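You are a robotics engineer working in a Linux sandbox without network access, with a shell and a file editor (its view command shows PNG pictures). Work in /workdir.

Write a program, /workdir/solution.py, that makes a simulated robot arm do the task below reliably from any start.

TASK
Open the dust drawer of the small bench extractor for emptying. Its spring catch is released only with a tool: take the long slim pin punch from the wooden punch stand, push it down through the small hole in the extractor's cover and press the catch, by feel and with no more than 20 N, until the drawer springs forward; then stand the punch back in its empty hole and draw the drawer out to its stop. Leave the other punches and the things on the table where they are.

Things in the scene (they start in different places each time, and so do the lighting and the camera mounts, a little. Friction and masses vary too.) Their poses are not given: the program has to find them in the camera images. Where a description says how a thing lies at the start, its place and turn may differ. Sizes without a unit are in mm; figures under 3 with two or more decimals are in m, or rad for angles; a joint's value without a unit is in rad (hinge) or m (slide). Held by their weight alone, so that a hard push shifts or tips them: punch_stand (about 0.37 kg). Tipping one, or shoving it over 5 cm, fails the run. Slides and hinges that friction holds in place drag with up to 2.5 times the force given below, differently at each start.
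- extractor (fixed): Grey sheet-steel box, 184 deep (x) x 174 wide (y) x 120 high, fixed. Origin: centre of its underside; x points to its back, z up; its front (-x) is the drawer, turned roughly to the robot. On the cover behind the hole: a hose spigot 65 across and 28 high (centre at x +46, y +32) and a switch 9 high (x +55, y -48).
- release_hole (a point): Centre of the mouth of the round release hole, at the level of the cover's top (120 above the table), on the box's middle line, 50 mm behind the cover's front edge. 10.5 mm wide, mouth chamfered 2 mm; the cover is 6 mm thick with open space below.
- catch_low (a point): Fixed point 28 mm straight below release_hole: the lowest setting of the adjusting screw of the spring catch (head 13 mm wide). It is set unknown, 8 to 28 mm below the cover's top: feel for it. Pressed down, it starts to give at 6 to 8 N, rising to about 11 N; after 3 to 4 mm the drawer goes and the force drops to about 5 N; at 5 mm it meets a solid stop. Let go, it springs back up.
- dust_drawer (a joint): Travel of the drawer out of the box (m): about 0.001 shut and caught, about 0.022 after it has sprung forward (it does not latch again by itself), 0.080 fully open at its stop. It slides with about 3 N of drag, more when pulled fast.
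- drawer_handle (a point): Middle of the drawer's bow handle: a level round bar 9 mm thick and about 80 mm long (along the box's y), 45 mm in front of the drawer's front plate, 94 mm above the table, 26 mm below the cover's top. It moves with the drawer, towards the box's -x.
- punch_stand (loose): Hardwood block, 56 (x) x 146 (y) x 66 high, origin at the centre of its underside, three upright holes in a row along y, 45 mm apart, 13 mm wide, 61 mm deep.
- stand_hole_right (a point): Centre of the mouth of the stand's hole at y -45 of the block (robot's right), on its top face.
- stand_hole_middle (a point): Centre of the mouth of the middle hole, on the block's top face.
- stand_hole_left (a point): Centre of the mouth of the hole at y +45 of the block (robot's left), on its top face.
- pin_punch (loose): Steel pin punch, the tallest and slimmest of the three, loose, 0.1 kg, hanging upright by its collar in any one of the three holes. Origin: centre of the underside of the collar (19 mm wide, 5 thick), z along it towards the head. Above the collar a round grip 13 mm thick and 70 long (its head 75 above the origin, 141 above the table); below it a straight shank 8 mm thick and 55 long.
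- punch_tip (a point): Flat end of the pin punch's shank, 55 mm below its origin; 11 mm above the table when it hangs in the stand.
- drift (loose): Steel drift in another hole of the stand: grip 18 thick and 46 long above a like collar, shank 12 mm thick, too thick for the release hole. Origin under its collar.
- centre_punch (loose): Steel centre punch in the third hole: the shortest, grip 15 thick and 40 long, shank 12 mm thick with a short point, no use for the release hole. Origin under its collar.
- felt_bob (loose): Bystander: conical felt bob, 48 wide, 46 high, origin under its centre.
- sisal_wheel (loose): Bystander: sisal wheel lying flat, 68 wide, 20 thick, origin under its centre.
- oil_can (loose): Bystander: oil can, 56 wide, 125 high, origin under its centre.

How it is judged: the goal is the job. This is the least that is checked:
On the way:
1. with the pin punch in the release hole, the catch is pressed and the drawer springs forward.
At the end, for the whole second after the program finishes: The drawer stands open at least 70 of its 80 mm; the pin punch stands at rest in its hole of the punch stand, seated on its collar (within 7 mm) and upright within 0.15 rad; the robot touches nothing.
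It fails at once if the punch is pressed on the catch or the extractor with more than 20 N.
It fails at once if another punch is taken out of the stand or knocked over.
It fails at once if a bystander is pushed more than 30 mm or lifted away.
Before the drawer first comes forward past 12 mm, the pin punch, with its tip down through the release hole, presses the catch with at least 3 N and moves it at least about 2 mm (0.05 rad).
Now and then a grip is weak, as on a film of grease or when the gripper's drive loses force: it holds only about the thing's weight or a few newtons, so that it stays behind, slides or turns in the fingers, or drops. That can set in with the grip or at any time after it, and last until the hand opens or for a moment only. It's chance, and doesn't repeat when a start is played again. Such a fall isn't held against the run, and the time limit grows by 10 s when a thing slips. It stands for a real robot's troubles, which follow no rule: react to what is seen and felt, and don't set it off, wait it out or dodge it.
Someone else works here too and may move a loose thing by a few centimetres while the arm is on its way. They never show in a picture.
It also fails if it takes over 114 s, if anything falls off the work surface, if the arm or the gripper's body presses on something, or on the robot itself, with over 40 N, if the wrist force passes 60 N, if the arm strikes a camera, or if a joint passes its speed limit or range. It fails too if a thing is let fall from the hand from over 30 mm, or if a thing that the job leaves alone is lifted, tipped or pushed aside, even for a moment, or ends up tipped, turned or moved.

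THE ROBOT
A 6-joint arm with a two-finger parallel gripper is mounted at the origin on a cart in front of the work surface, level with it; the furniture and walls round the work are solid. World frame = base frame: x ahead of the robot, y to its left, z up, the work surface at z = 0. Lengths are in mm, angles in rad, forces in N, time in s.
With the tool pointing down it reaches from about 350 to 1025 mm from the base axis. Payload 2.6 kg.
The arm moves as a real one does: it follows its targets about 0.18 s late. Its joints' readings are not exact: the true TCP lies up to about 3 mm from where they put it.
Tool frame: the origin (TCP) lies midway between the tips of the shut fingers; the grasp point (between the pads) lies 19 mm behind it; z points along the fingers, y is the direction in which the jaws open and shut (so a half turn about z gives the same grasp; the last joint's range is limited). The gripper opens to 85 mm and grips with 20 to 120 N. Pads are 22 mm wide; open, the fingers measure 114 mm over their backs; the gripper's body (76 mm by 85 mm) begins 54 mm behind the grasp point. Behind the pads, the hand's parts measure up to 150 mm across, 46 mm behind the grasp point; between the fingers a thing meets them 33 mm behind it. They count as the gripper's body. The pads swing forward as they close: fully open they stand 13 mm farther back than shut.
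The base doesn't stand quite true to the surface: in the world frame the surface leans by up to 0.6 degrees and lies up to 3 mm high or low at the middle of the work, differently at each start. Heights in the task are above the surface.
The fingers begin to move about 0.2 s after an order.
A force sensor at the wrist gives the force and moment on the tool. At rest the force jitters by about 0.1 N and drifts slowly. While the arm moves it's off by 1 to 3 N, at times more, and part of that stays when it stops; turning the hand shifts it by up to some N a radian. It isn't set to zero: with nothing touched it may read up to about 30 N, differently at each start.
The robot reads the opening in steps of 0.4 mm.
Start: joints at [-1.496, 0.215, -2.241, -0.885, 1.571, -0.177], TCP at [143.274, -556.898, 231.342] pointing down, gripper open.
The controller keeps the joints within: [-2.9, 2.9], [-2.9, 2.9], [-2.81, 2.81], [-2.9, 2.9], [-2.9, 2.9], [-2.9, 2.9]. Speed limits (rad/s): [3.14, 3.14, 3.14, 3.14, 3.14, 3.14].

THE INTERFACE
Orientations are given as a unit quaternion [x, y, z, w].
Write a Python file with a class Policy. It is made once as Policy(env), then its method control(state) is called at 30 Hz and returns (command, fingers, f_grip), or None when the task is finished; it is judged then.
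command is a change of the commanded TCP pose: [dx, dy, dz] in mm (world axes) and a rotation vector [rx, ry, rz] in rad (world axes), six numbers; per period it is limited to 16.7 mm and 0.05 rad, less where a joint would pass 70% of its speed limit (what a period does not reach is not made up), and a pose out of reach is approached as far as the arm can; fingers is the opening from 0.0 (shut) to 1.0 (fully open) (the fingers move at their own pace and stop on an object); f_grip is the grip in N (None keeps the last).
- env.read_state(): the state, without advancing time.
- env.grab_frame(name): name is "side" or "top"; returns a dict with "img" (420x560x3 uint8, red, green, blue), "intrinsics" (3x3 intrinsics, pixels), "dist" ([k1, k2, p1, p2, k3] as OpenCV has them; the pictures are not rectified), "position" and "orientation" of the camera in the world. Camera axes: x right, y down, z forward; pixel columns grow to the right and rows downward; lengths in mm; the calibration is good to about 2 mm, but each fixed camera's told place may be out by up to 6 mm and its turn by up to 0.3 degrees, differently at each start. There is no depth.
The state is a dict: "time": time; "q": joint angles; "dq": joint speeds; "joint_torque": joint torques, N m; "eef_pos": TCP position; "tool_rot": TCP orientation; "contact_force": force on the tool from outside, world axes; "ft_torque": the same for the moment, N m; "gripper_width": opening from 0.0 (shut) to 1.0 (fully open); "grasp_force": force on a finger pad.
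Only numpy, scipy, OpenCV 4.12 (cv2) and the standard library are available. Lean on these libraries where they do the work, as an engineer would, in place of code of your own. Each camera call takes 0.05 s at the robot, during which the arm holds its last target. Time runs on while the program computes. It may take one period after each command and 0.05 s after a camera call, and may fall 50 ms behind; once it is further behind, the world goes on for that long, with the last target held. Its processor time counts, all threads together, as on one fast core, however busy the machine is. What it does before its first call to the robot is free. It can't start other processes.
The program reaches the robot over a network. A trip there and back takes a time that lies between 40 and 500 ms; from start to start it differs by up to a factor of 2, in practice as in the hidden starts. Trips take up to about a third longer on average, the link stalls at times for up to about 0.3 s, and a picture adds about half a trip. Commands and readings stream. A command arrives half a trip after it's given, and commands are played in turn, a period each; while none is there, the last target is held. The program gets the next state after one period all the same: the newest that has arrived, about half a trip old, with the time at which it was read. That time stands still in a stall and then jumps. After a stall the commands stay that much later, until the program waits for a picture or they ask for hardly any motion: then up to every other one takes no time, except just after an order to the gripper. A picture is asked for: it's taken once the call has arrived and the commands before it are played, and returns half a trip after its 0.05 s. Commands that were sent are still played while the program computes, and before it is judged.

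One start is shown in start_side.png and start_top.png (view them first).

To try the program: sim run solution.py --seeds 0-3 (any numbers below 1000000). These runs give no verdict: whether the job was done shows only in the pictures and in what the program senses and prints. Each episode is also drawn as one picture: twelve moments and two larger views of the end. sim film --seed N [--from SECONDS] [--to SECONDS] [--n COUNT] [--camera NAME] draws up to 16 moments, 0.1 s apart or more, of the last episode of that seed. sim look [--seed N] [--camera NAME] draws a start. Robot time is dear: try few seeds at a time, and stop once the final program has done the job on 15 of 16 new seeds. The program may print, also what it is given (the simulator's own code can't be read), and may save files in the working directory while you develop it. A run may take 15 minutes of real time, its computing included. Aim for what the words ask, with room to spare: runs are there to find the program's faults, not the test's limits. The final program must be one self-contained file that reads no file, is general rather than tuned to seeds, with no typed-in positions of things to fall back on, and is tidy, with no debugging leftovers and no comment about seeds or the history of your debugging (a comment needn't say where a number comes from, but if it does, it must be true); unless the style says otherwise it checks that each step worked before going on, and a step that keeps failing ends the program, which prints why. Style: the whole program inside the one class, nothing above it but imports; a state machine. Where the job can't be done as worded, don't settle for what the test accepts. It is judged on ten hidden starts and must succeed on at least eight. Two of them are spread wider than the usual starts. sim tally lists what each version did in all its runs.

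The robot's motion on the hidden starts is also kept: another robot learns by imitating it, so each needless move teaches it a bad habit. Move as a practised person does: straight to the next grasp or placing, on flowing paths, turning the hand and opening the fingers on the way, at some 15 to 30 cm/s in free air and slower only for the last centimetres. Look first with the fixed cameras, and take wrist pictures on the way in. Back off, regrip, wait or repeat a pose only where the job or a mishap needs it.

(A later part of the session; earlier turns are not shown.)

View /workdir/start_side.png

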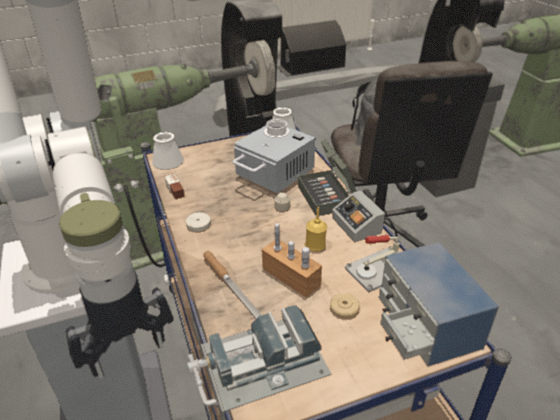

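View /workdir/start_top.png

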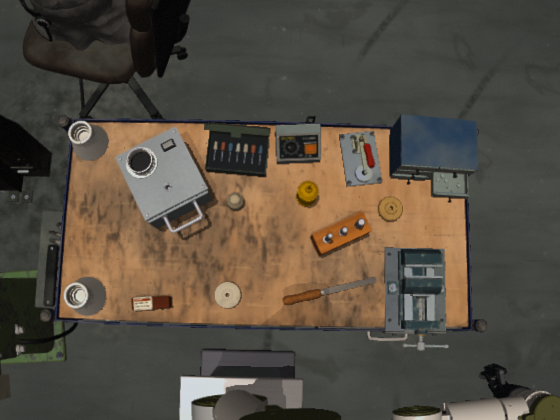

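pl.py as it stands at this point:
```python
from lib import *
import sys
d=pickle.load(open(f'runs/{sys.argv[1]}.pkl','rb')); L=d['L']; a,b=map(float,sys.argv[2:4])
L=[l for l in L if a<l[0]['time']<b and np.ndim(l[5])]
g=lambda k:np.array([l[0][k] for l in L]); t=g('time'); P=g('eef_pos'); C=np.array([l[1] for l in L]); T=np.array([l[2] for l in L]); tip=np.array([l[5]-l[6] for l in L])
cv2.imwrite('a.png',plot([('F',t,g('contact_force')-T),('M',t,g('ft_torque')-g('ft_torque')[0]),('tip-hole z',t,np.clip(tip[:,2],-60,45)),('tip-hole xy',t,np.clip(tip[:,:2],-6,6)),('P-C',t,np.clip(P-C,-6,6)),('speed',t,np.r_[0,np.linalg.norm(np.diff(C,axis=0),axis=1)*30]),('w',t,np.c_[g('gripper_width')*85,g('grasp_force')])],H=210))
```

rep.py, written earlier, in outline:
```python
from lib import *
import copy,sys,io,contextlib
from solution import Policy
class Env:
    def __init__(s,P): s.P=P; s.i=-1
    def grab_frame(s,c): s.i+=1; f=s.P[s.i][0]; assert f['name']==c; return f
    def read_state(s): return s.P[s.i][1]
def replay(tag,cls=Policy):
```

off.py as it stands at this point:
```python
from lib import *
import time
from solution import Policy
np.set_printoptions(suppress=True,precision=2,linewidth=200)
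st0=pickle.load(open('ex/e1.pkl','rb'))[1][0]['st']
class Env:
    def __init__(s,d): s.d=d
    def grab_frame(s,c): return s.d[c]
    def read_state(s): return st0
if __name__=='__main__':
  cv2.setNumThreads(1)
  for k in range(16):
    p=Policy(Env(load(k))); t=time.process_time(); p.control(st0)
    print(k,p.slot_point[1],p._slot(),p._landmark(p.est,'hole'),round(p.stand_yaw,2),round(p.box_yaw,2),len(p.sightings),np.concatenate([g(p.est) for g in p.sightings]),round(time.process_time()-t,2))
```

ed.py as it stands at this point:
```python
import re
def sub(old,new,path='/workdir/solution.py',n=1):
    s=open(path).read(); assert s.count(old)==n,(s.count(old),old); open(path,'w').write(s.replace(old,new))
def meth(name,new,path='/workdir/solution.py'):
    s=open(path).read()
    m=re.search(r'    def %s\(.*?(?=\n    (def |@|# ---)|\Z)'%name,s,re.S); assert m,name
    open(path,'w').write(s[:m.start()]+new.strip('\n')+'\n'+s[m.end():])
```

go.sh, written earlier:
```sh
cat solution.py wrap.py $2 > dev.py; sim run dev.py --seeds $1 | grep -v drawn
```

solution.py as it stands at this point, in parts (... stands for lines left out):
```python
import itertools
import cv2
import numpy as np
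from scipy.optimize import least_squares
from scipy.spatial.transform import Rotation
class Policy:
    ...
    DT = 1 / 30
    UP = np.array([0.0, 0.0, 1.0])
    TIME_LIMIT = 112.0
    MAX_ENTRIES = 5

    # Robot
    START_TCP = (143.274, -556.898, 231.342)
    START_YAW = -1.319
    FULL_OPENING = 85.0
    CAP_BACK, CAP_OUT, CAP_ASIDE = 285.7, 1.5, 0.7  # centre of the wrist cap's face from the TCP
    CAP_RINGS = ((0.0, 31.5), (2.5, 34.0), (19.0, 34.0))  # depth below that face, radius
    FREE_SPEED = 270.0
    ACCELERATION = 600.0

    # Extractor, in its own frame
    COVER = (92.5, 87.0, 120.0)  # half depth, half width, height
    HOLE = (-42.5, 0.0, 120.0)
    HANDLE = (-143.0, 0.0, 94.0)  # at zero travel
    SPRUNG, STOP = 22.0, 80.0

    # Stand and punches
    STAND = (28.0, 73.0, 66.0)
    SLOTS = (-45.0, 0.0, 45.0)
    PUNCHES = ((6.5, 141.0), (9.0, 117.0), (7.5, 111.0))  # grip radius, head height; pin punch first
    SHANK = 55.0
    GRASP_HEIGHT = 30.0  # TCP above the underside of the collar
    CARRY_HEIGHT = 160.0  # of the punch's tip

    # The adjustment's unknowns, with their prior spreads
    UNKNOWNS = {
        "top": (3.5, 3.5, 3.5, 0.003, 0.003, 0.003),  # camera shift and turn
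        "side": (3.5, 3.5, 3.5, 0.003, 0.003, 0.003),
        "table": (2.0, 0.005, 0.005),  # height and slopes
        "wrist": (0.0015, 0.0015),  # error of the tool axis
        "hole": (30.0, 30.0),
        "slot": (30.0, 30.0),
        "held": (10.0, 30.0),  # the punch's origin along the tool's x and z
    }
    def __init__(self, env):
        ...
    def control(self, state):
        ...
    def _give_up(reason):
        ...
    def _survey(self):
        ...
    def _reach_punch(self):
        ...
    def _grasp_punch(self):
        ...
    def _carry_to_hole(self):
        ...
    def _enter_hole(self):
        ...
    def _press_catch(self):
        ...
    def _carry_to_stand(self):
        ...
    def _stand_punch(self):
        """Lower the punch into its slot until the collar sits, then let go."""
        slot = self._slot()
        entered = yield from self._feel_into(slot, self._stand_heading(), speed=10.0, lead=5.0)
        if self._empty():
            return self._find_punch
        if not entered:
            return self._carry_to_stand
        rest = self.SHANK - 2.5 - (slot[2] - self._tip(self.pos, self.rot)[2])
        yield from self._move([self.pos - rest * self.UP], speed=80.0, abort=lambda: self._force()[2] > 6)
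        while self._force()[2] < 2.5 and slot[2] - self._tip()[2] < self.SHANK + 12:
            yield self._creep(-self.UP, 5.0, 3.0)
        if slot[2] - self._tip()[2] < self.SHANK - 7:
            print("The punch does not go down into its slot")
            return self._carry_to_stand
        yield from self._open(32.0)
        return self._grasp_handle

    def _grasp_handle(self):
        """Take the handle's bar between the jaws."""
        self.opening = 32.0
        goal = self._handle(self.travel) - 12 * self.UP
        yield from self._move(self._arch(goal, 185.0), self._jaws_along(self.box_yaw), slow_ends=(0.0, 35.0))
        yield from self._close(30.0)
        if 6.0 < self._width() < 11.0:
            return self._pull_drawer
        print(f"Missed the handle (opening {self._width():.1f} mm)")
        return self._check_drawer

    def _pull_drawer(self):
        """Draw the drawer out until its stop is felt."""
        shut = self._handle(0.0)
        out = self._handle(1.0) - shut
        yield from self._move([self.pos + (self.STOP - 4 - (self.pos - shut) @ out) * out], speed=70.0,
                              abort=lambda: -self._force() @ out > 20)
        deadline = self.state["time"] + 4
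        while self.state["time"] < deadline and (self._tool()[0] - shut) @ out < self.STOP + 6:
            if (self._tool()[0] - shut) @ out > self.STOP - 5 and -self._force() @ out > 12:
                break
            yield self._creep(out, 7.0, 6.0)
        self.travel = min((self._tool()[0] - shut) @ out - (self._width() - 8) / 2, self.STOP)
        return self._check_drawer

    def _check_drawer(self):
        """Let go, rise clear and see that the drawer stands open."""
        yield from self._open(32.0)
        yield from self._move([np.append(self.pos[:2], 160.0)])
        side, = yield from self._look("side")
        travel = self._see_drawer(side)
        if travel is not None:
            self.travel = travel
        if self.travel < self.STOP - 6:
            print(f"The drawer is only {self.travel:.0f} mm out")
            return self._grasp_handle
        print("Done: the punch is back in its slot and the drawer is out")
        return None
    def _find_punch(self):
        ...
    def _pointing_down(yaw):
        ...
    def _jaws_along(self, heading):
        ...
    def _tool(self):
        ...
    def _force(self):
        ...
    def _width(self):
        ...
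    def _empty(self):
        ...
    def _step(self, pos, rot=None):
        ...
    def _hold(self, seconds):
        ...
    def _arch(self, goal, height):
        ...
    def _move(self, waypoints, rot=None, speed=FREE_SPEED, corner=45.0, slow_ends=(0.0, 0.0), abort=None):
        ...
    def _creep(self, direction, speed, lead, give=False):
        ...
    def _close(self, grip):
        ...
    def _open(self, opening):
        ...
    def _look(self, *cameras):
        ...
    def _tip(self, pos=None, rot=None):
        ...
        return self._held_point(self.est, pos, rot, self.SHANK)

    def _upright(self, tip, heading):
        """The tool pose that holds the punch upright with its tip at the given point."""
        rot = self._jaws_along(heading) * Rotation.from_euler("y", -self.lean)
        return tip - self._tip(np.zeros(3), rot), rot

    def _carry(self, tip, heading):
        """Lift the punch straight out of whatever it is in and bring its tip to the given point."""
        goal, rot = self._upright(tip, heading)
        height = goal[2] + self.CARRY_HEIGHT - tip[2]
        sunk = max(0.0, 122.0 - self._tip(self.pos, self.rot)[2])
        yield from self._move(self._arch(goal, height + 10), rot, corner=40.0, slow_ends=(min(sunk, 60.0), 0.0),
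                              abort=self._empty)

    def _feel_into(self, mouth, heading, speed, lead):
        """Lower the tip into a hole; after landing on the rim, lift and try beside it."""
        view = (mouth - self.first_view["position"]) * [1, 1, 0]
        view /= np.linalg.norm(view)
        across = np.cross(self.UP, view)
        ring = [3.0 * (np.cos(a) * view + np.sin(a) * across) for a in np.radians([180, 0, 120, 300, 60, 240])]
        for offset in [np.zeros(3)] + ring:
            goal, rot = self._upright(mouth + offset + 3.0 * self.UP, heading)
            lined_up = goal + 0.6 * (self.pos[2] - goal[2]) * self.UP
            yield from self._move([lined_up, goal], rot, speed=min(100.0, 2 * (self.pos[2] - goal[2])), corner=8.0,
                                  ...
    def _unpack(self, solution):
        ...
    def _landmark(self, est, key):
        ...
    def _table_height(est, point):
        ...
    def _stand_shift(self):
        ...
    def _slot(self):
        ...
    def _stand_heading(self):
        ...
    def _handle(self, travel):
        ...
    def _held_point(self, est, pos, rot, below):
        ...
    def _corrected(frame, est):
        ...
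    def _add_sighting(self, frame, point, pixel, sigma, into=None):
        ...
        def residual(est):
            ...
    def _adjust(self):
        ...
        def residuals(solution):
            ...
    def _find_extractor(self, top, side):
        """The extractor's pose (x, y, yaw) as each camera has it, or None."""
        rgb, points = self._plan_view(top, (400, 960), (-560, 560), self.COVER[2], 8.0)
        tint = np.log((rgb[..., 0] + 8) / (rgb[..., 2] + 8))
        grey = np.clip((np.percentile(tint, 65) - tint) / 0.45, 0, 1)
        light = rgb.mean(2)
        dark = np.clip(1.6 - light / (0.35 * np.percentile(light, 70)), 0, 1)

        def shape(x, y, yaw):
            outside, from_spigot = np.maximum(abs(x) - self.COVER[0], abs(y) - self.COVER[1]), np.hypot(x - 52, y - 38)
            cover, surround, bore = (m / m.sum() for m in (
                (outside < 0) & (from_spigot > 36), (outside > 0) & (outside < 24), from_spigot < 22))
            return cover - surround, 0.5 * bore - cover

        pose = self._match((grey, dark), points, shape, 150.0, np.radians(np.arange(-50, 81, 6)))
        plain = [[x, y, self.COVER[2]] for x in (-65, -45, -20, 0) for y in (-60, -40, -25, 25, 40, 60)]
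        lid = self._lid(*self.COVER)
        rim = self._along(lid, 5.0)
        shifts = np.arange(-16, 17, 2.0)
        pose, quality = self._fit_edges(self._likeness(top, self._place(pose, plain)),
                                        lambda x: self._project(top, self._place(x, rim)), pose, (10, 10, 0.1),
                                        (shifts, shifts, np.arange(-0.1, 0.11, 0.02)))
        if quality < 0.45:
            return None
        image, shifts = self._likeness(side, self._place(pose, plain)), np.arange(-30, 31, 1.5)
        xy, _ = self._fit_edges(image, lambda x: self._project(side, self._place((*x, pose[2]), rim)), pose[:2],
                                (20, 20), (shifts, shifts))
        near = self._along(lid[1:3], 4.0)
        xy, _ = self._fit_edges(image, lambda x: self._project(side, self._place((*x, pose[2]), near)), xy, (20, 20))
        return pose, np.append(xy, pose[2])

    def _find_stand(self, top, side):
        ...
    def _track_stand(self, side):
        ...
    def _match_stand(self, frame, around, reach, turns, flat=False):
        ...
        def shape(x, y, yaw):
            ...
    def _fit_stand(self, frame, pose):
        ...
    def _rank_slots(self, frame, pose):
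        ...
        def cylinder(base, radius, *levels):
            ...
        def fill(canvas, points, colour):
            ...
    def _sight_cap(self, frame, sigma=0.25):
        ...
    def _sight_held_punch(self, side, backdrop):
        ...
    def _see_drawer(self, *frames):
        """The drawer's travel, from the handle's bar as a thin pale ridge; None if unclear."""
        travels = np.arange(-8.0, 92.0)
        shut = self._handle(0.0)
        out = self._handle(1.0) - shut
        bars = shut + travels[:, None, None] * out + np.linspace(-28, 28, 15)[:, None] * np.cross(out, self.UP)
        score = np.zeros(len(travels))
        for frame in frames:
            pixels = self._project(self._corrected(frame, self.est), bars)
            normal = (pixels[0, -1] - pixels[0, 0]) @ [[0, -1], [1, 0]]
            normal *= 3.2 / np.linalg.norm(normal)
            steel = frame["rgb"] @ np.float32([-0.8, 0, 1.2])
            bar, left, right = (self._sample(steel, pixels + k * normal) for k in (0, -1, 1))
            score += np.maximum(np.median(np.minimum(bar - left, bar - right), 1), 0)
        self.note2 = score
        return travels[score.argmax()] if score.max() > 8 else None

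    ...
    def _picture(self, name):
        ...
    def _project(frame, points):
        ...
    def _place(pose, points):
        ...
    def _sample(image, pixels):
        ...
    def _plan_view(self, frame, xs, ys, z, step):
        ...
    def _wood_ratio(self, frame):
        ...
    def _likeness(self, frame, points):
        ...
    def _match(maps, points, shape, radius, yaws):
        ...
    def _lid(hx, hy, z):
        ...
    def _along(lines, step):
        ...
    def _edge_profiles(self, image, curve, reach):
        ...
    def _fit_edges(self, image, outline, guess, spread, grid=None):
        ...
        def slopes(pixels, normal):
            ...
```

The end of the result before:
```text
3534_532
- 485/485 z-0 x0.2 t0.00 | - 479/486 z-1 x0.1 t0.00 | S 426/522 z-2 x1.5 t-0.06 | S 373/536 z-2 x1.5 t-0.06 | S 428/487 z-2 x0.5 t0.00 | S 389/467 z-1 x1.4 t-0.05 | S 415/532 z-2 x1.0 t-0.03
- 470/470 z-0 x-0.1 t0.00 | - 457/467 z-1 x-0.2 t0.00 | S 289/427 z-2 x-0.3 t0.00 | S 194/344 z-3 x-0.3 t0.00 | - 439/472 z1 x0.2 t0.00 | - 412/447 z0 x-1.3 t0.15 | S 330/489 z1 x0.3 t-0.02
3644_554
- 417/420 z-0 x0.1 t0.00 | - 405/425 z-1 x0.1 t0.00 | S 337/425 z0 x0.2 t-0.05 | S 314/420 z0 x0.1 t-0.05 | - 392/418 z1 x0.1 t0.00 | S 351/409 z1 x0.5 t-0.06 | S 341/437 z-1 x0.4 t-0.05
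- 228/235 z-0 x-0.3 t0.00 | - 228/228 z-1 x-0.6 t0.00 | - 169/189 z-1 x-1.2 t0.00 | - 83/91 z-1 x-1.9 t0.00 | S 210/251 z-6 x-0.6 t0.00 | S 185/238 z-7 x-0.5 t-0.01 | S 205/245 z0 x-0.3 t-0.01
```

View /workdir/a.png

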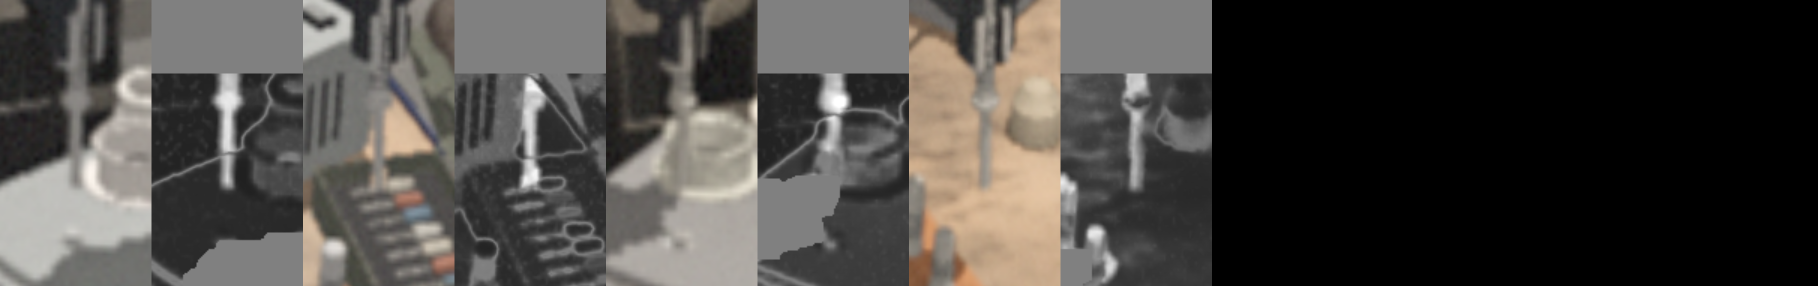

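```bash
cd /workdir; cat > gt.py <<'EOF'

_B2=Policy
class Policy(_B2):
    def _enter_hole(s):
        if getattr(s,'truth',None) is None:
            h=s._landmark(s.est,'hole'); ex,ey=s._place((0,0,s.box_yaw),np.eye(3)[:2]); err=np.zeros(3)
            for d,dist,dep in ((-ey,87,4),(-ex,50,3.5)):
                g,rot=s._upright(h+d*(dist+4+7)-dep*s.UP,s.box_yaw)
                yield from s._move(s._arch(g,g[2]+25),rot,corner=10)
                yield from s._hold(.8); f0=s.state['contact_force'].copy()
                while (s.state['contact_force']-f0)@d<1.2 and (s._tip()-h)@d>dist-6: yield s._creep(-d,4.,2.5)
                e=(s._tip()-h)@d-dist-4; err+=e*d
                yield from s._move([s.pos+d*4+s.UP*25])
            v=(h-s.first_view['position'])*[1,1,0]; v/=np.linalg.norm(v)
            print('   TRUTH err',err.round(2),'box',round(err@ex,2),round(err@ey,2),'view',round(err@v,2),'across',round(err@np.cross(s.UP,v),2))
            s.truth=(h+err-(s._tip()-s._tool()[0]),s._tool()[1].as_quat()); s.err=err
            g,rot=s._upright(h+err+s.UP*22,s.box_yaw); yield from s._move([g],rot)
        ok=yield from s._feel_into(s._landmark(s.est,'hole')+s.err,s.box_yaw,4.,2.2)
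        return s._press_catch if ok else None
EOF
sh go.sh 0-1 gt.py
```

```text
seed 0: stopped at 47.85 s: the force at the wrist passed 60 N (47.85 s, 0.23 s of it while the program computed)
  peaks (forces smoothed over 0.04 s; joint_speed as a share of its limit): {'wrist_N': 60.47, 'joint_speed': 0.26}
  printed:
    0.7 _reach_punch
       stand shift [0. 0. 0.] 0.0
    5.2 _grasp_punch
    6.9 _carry_to_hole
       held [  0.   505.11 506.62   2.     1.     0.  ] rel change [ 0.37 -0.19 -0.17] [0.6 0.9] 0.0
    11.8 _enter_hole
       TRUTH err [-1.56  0.11  0.  ] box -1.43 0.64 view -0.42 across 1.51
    26.7 _press_catch
    28.4 _carry_to_stand
       held [  0.   516.22 528.27   2.     0.     0.  ] rel change [-0.09 -0.12 -0.15] [0.4 0.6] 0.0
       drawer 22.0 100.3 felt 22.0
       stand shift [0. 0. 0.] 0.0
    32.6 _stand_punch
    37.0 _grasp_handle
    40.7 _pull_drawer
    44.0 _check_drawer
       drawer 14.0 14.8 felt 80.0
    The drawer is only 14 mm out
    46.1 _grasp_handle
seed 1: ran (51.19 s, 0.21 s of it while the program computed)
  peaks (forces smoothed over 0.04 s; joint_speed as a share of its limit): {'wrist_N': 27.87, 'joint_speed': 0.23}
  printed:
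    0.7 _reach_punch
       stand shift [0. 0. 0.] 0.0
    4.5 _grasp_punch
    6.2 _carry_to_hole
       held [  0.   420.54 426.29   0.     0.     0.  ] rel change [ 0.32 -0.05  0.02] [0.  0.6] 0.0
    11.6 _enter_hole
       TRUTH err [-1.54  0.01  0.  ] box -1.2 0.98 view -0.47 across 1.47
    26.1 _press_catch
    29.6 _carry_to_stand
       held [  0.   369.46 369.7   -2.     0.     0.  ] rel change [0.01 0.14 0.15] [-0.1  0.4] 0.0
       drawer 22.0 87.7 felt 22.0
       stand shift [0. 0. 0.] 0.0
    34.5 _stand_punch
    40.0 _grasp_handle
    44.0 _pull_drawer
    47.7 _check_drawer
       drawer 78.0 25.8 felt 80.0
    Done: the punch is back in its slot and the drawer is out
       res 0.7 10
       tag 3644_554
2 run
```

```bash
cd /workdir; python3 pl.py 3644_554 21 51; ls -t pics | head -3; sim film --seed 0 --from 43 --to 47.8 --n 8
```

View /workdir/a.png

```text
film_24_1.png
film_24_0.png
film_22_1.png
picture: /workdir/pics/part_0_0.png
```

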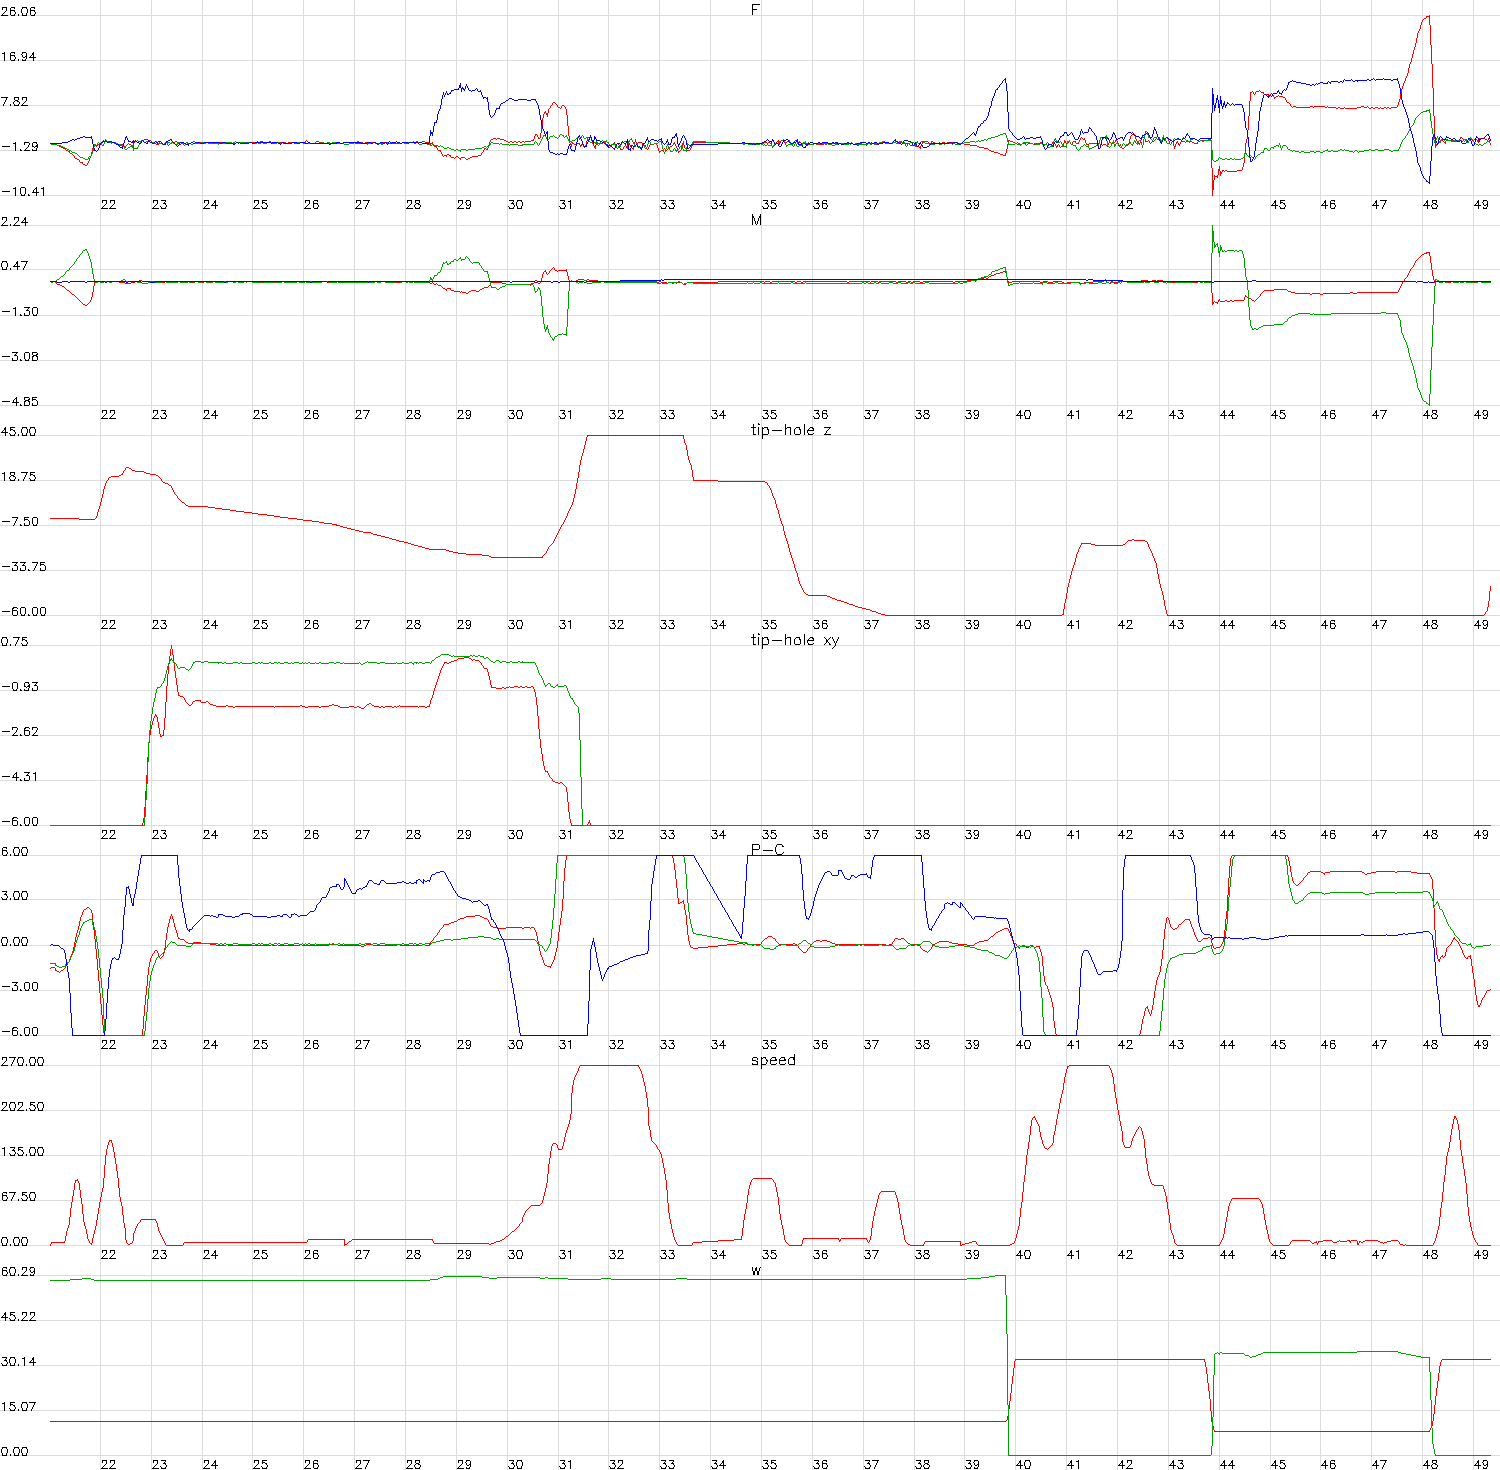

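View /workdir/pics/part_0_0.png

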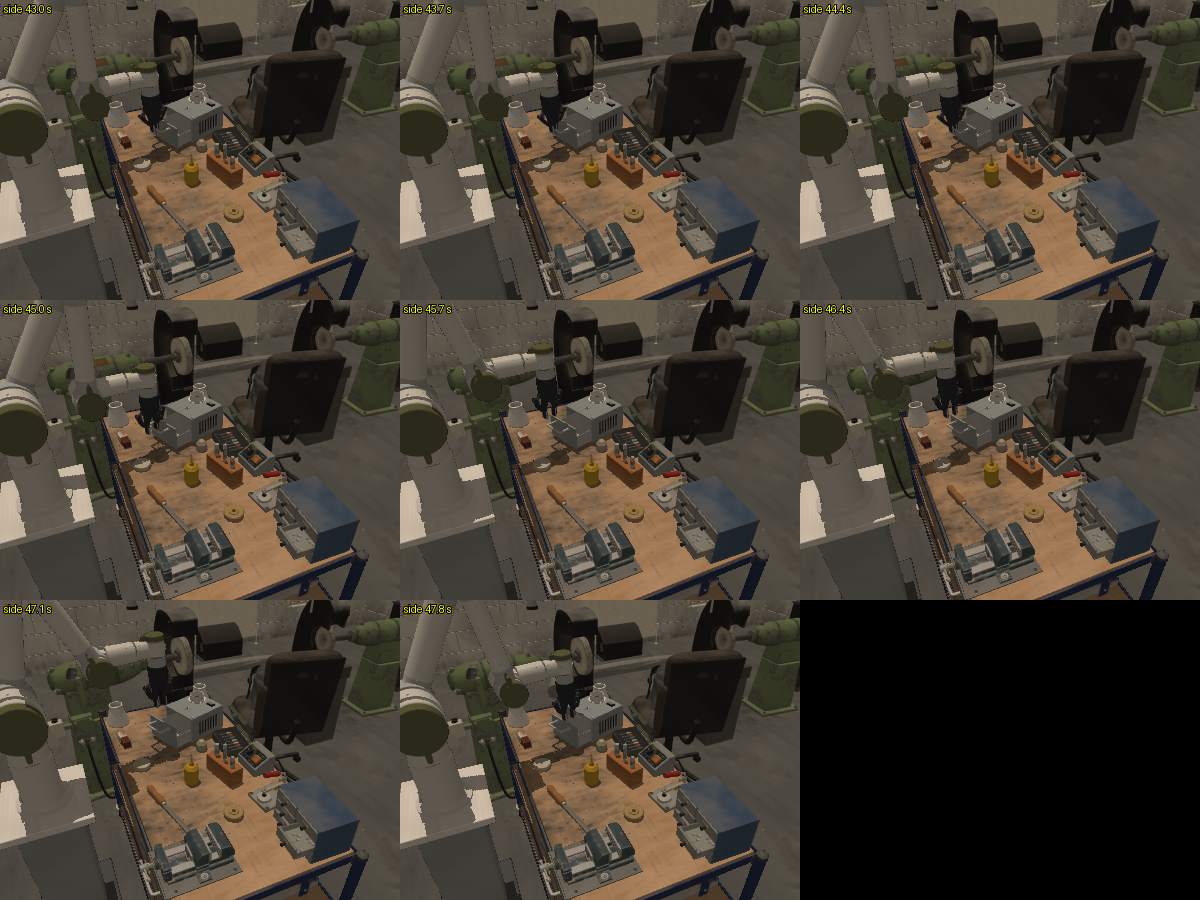

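```bash
cd /workdir; cat > t10.py <<'EOF'
from rep import *
import off
acc={'top':[],'side':[]}
for k in range(16):
    p=Policy(off.Env(load(k))); top,side=p._picture('top'),p._picture('side'); b=p._find_extractor(top,side)
    for f,pose in zip((top,side),b):
        u=p._project(f,p._place(pose,p.HOLE))
        g=np.mgrid[-8:8.01:.1,-8:8.01:.1].T
        im=p._sample(f['rgb'],u+g).mean(2); acc[f['name']].append(im/np.median(im))
ims=[]
for c in acc:
    for m in [np.mean(acc[c],0)]+acc[c][:9]:
        im=cv2.cvtColor(np.clip((m-1)*(900 if c=='side' else 350)+150,0,255).astype(np.uint8),cv2.COLOR_GRAY2BGR); im[80,::4]=im[::4,80]=(0,0,255); ims.append(im)
    m=np.mean(acc[c],0); w=np.maximum(.97-m,0)*(np.linalg.norm(g,axis=2)<4); print(c,(w[...,None]*g).sum((0,1))/w.sum())
cv2.imwrite('a.png',grid(ims,10))
for tag in ('3644_554',):
    p,d,side=replay(tag); p._sight_held_punch(side,p.first_view)
    tcp=d['truth'][0]; print('truth-pred',tcp+(p._tip(tcp,R.from_quat(d['truth'][1]))-tcp)-p._landmark(p.est,'hole')); print(p.est); print(np.array([g(p.est) for g in p.sightings+p.held_sightings]).T)
    shut=p._handle(0.); out=p._handle(1.)-shut
    for l in [l for l in d['L'] if l[3] in('_pull_drawer','_check_drawer')][::5][:28]: print(((l[0]['eef_pos']-shut)@out).round(1),((l[0]['contact_force']-l[2])@out).round(1),(l[0]['contact_force']-l[2]).round(1))
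EOF
python3 t10.py
```

View /workdir/a.png

```text
top [-0.4  -0.27]
side [-0.23 -0.22]
truth-pred [-1.54  0.01 -0.  ]
{'top': array([ 2.27, -2.47, -0.99, -0.  , -0.  , -0.  ]), 'side': array([-1.02,  1.8 , -0.34,  0.  ,  0.  ,  0.  ]), 'table': array([-1.6, -0. , -0. ]), 'wrist': array([0., 0.]), 'hole': array([ 3.04, -6.23]), 'slot': array([ 2.2, -6.3]), 'held': array([0.04, 0.58])}
[[ 0.26 -0.08 -0.39  0.49 -0.05 -0.08 -0.03 -0.01 -0.13]
 [-0.22  0.46 -0.45  0.02 -0.5   0.52 -0.38  0.14 -0.02]]
22.5 7.0 [-6.4 -3.1  9.6]
22.5 6.4 [-5.6 -3.2  8.1]
22.5 6.3 [-5.5 -3.1  7.9]
22.6 1.5 [-0.5 -1.8  3.4]
26.6 -5.8 [10.  -3.2 -2.5]
36.3 -7.0 [10.4 -1.7  9.7]
46.9 -7.4 [10.2 -0.8  9.5]
58.5 -7.4 [ 9.5 -0.  10.2]
67.4 -5.8 [ 8.3 -0.9 11.3]
72.1 -4.7 [ 7.4 -1.6 12.4]
72.7 -4.6 [ 7.4 -1.7 12.3]
72.9 -4.7 [ 7.4 -1.6 11.9]
73.6 -4.7 [ 7.5 -1.8 12.3]
74.8 -4.7 [ 7.3 -1.6 12.2]
75.6 -4.8 [ 7.4 -1.4 12.4]
76.6 -4.6 [ 7.1 -1.4 12.9]
77.5 -4.6 [ 7.2 -1.5 12.7]
78.1 -4.8 [ 7.5 -1.6 12.8]
79.3 -4.6 [ 7.1 -1.4 13.1]
80.1 -4.6 [ 7.1 -1.4 13.1]
80.8 -4.6 [ 7.1 -1.4 13.1]
82.0 -5.3 [ 8.  -1.4 12.4]
82.0 -11.5 [13.5  1.7  6.1]
82.0 -17.8 [19.3  4.4 -0.3]
82.1 -23.8 [25.3  6.5 -7. ]
82.7 -12.5 [14.1  2.4  0.9]
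87.2 -0.6 [0.6 0.3 1.4]
87.2 -0.7 [0.5 0.5 1.1]
```

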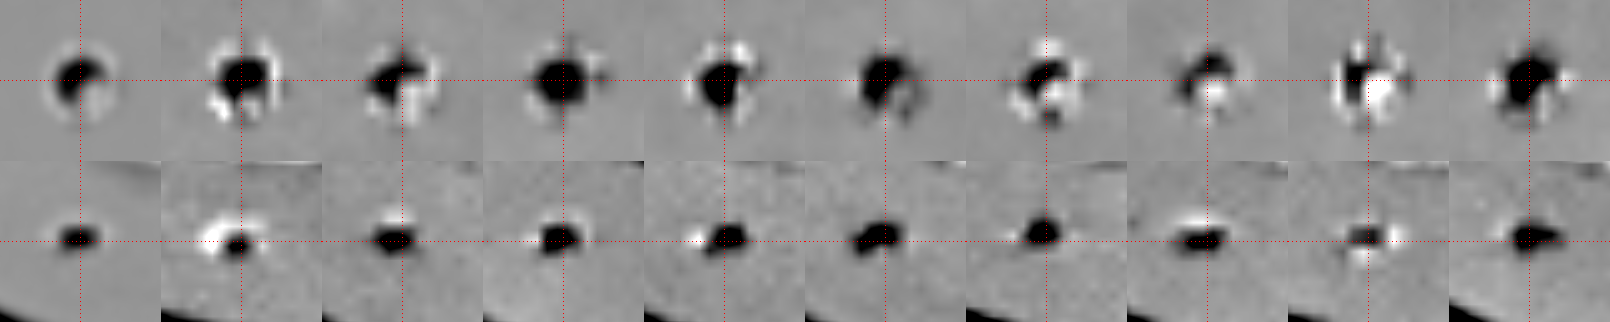

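```bash
cd /workdir; cat > e.py <<'EOF'
from ed import *
sub("285.7, 1.5, 0.7","285.7, 0.5, 0.5")
sub("HOLE = (-42.5,","HOLE = (-42.7,")
sub("near = self._along(lid[1:3], 4.0)","near = self._along(lid[1:3], 4.0) - [0, 1.0, 0]  # from the side, the cover looks this much wider")
sub('''rest = self.SHANK - 2.5 -''','''rest = self.SHANK - 1.5 -''')
sub('''        while self._force()[2] < 2.5 and slot[2] - self._tip()[2] < self.SHANK + 12:
            yield self._creep(-self.UP, 5.0, 3.0)''','''        while self._force()[2] < 2.0 and slot[2] - self._tip()[2] < self.SHANK + 12:
            yield self._creep(-self.UP, 3.5, 2.2)''')
sub('''        print(f"Missed the handle (opening {self._width():.1f} mm)")
        return self._check_drawer''','''        print(f"Missed the handle (opening {self._width():.1f} mm)")
        return self._find_handle''')
meth('_pull_drawer','''
    def _pull_drawer(self):
        """Draw the drawer out until its stop is felt, with the bar still between the jaws."""
        shut = self._handle(0.0)
        out = self._handle(1.0) - shut

        def holding():
            return 6.0 < self._width() < 13.0

        yield from self._move([self.pos + (self.STOP - 1 - (self.pos - shut) @ out) * out], speed=70.0,
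                              abort=lambda: -self._force() @ out > 22 or not holding())
        drag, deadline = np.inf, self.state["time"] + 5
        while self.state["time"] < deadline and holding():
            pull, self.travel = -self._force() @ out, (self._tool()[0] - shut) @ out
            if self.travel > self.STOP - 12:
                drag = min(drag, max(pull, 3.0))
            if self.travel > self.STOP - 4 and (pull > drag + 3.5 or pull > 14):
                return self._let_go
            yield self._creep(out, 4.0, 8.0)
        print("The drawer did not come out to its stop")
        return self._find_handle
''')
meth('_check_drawer','''
    def _let_go(self):
        """Release the handle and rise clear of it."""
        yield from self._open(32.0)
        yield from self._move([self.pos + 50 * self.UP])
        yield from self._hold(0.2)
        print("Done: the punch is back in its slot and the drawer is out at its stop")
        return None

    def _find_handle(self):
        """After a mishap at the handle, move out of the top camera's way and look for it again."""
        yield from self._open(max(32.0, min(self._width() + 8, self.FULL_OPENING)))
        yield from self._move(self._arch(np.append(self._handle(40.0)[:2] - [0, 190], 200.0), 200.0))
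        travel = self._see_drawer(*(yield from self._look("top", "side")))
        if travel is None:
            print("Cannot make out the handle")
            return self._find_handle
        self.travel = travel
        return self._grasp_handle if travel > 12 else self._reach_punch
''')
sub("if score.max() > 8 else","if score.max() > 30 else")
meth('_carry','''
    def _carry(self, tip, heading):
        """Lift the punch straight out of whatever it is in and bring its tip to the given point."""
        goal, rot = self._upright(tip, heading)
        waypoints = self._arch(goal, goal[2] + self.CARRY_HEIGHT - tip[2])
        sunk = np.clip(124.0 - self._tip(self.pos, self.rot)[2], 0, 60)
        if sunk > 0:
            # Joint friction swings the loaded tool towards the base as it starts to rise.
            outward = np.append(self.pos[:2], 0) / np.linalg.norm(self.pos[:2])
            outward *= np.clip(0.25 * self._force()[2], 0, 2.0)
            waypoints = [self.pos + outward + 6 * self.UP, waypoints[0] + outward] + waypoints[1:]
        yield from self._move(waypoints, rot, corner=35.0, slow_ends=(sunk, 0.0), abort=self._empty)
''')
sub("CARRY_HEIGHT = 160.0","CARRY_HEIGHT = 168.0")
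EOF
python3 e.py; sh go.sh 2-5 gt.py
```

```text
seed 2: ran (48.7 s, 0.17 s of it while the program computed)
  peaks (forces smoothed over 0.04 s; joint_speed as a share of its limit): {'wrist_N': 32.28, 'joint_speed': 0.21}
  printed:
    0.7 _reach_punch
       stand shift [0. 0. 0.] 0.0
    5.0 _grasp_punch
    6.8 _carry_to_hole
       held [  0.   487.08 487.08   0.     0.     0.  ] rel change [ 0.09 -0.04  0.  ] [0.5 0.4] 0.0
    11.7 _enter_hole
       TRUTH err [ 0.02 -0.71  0.  ] box -0.25 -0.66 view -0.67 across -0.23
    26.5 _press_catch
    28.9 _carry_to_stand
       held [  0.   490.67 490.67   0.    -1.     0.  ] rel change [-0.29  0.01 -0.  ] [0.3 0.4] 0.0
       drawer 21.0 88.2 felt 22.0
       stand shift [0. 0. 0.] 0.0
    33.1 _stand_punch
    38.8 _grasp_handle
    42.7 _pull_drawer
    45.6 _let_go
    Done: the punch is back in its slot and the drawer is out at its stop
       res 1.6 11
       tag 3367_735
seed 3: ran (48.34 s, 0.23 s of it while the program computed)
  peaks (forces smoothed over 0.04 s; joint_speed as a share of its limit): {'wrist_N': 26.12, 'joint_speed': 0.22}
  printed:
    0.6 _reach_punch
       stand shift [0. 0. 0.] 0.0
    4.7 _grasp_punch
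    6.4 _carry_to_hole
       held [  0.   449.84 449.84   2.     0.     0.  ] rel change [-0.06 -0.1  -0.19] [-0.4  0.2] 0.0
    11.1 _enter_hole
       TRUTH err [0.92 0.8  0.  ] box 1.2 0.19 view 1.05 across -0.62
    25.9 _press_catch
    30.1 _carry_to_stand
       held [  0.   264.74 264.74   2.    -1.     0.  ] rel change [-0.47 -0.16 -0.21] [-0.8  0.7] 0.0
       drawer 22.0 97.8 felt 22.0
       stand shift [0. 0. 0.] 0.0
    34.3 _stand_punch
    39.6 _grasp_handle
    43.1 _pull_drawer
    45.4 _let_go
    Done: the punch is back in its slot and the drawer is out at its stop
       res 1.6 11
       tag 3404_681
seed 4: ran (50.7 s, 0.2 s of it while the program computed)
  peaks (forces smoothed over 0.04 s; joint_speed as a share of its limit): {'wrist_N': 28.87, 'joint_speed': 0.25}
  printed:
    0.9 _reach_punch
       stand shift [0. 0. 0.] 0.0
    5.1 _grasp_punch
    6.9 _carry_to_hole
       held [  0.   374.01 374.01  -2.    -1.     0.  ] rel change [-0.27  0.18  0.17] [-1.1 -0.1] 0.0
    12.1 _enter_hole
       TRUTH err [-0.64  0.82  0.  ] box -0.3 0.99 view 0.56 across 0.88
    27.5 _press_catch
    30.1 _carry_to_stand
       held [  0.   185.31 187.11  -2.     1.     0.  ] rel change [0.3  0.13 0.22] [-0.9 -0.7] 0.0
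       drawer 23.0 106.4 felt 22.0
       stand shift [0. 0. 0.] 0.0
    34.7 _stand_punch
    40.3 _grasp_handle
    44.2 _pull_drawer
    47.5 _let_go
    Done: the punch is back in its slot and the drawer is out at its stop
       res 2.1 11
       tag 3632_555
seed 5: ran (66.96 s, 0.49 s of it while the program computed)
  peaks (forces smoothed over 0.04 s; joint_speed as a share of its limit): {'wrist_N': 44.95, 'joint_speed': 0.45}
  printed:
    0.9 _reach_punch
       stand shift [0. 0. 0.] 0.0
    5.6 _grasp_punch
    7.4 _carry_to_hole
       held [  0.   283.99 284.01   2.    -1.     0.  ] rel change [-0.44 -0.08 -0.14] [-0.7  0.5] 0.0
    11.8 _enter_hole
       TRUTH err [-0.72  0.2   0.  ] box -0.48 0.56 view -0.04 across 0.74
    26.5 _press_catch
    28.9 _carry_to_stand
    The punch has slipped in the fingers
       held [ 1.0000e+00  2.3472e+02  3.4824e+02  2.5000e+01 -9.0000e+00 -2.6000e-01] rel change [-13.96  30.95 -31.13] [-14.8  35. ] -0.366
       drawer 22.0 118.6 felt 22.0
       stand shift [0. 0. 0.] 0.0
    32.7 _stand_punch
    The punch does not go down into its slot
    36.4 _carry_to_stand
       held [  0.   185.02 208.02  -2.     0.     0.  ] rel change [-0.13  0.15  1.04] [-14.3  35.6] -0.366
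       drawer None 14.6 felt 22.0
       stand shift [-2. -1.  0.] 0.007
    39.7 _stand_punch
    The punch does not go down into its slot
    43.7 _carry_to_stand
    The punch has slipped in the fingers
       held [ 1.000e+00  2.287e+02  2.660e+02 -8.000e+00 -1.000e+00 -9.000e-02] rel change [-3.37  7.3   7.3 ] [-13.1  28.8] -0.495
       drawer None 14.4 felt 22.0
       stand shift [ 2.4 -5.2  0. ] -0.002
    47.0 _stand_punch
    The punch does not go down into its slot
    51.0 _carry_to_stand
    The punch has slipped in the fingers
       held [  1.   149.25 212.   -22.   -11.    -0.26] rel change [-16.21  34.85  15.79] [-22.4  10.3] -0.903
       drawer None 13.5 felt 22.0
       stand shift [  8.9 -17.2   0. ] -0.0
    54.6 _stand_punch
    The punch does not go down into its slot
    58.4 _carry_to_stand
    The punch has slipped in the fingers
       held [ 1.0000e+00  7.6620e+01  1.6036e+02 -8.0000e+00  7.0000e+00  1.3000e-01] rel change [  9.72 -20.53  15.68] [-6.5  8.1] -0.637
       drawer None 11.3 felt 22.0
       stand shift [  8.9 -17.2   0. ] -0.0
    61.7 _stand_punch
    The punch does not go down into its slot
    Stopped: the step 'carry_to_stand' keeps failing
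       res 12.3 18
       tag 3298_699
4 run
```

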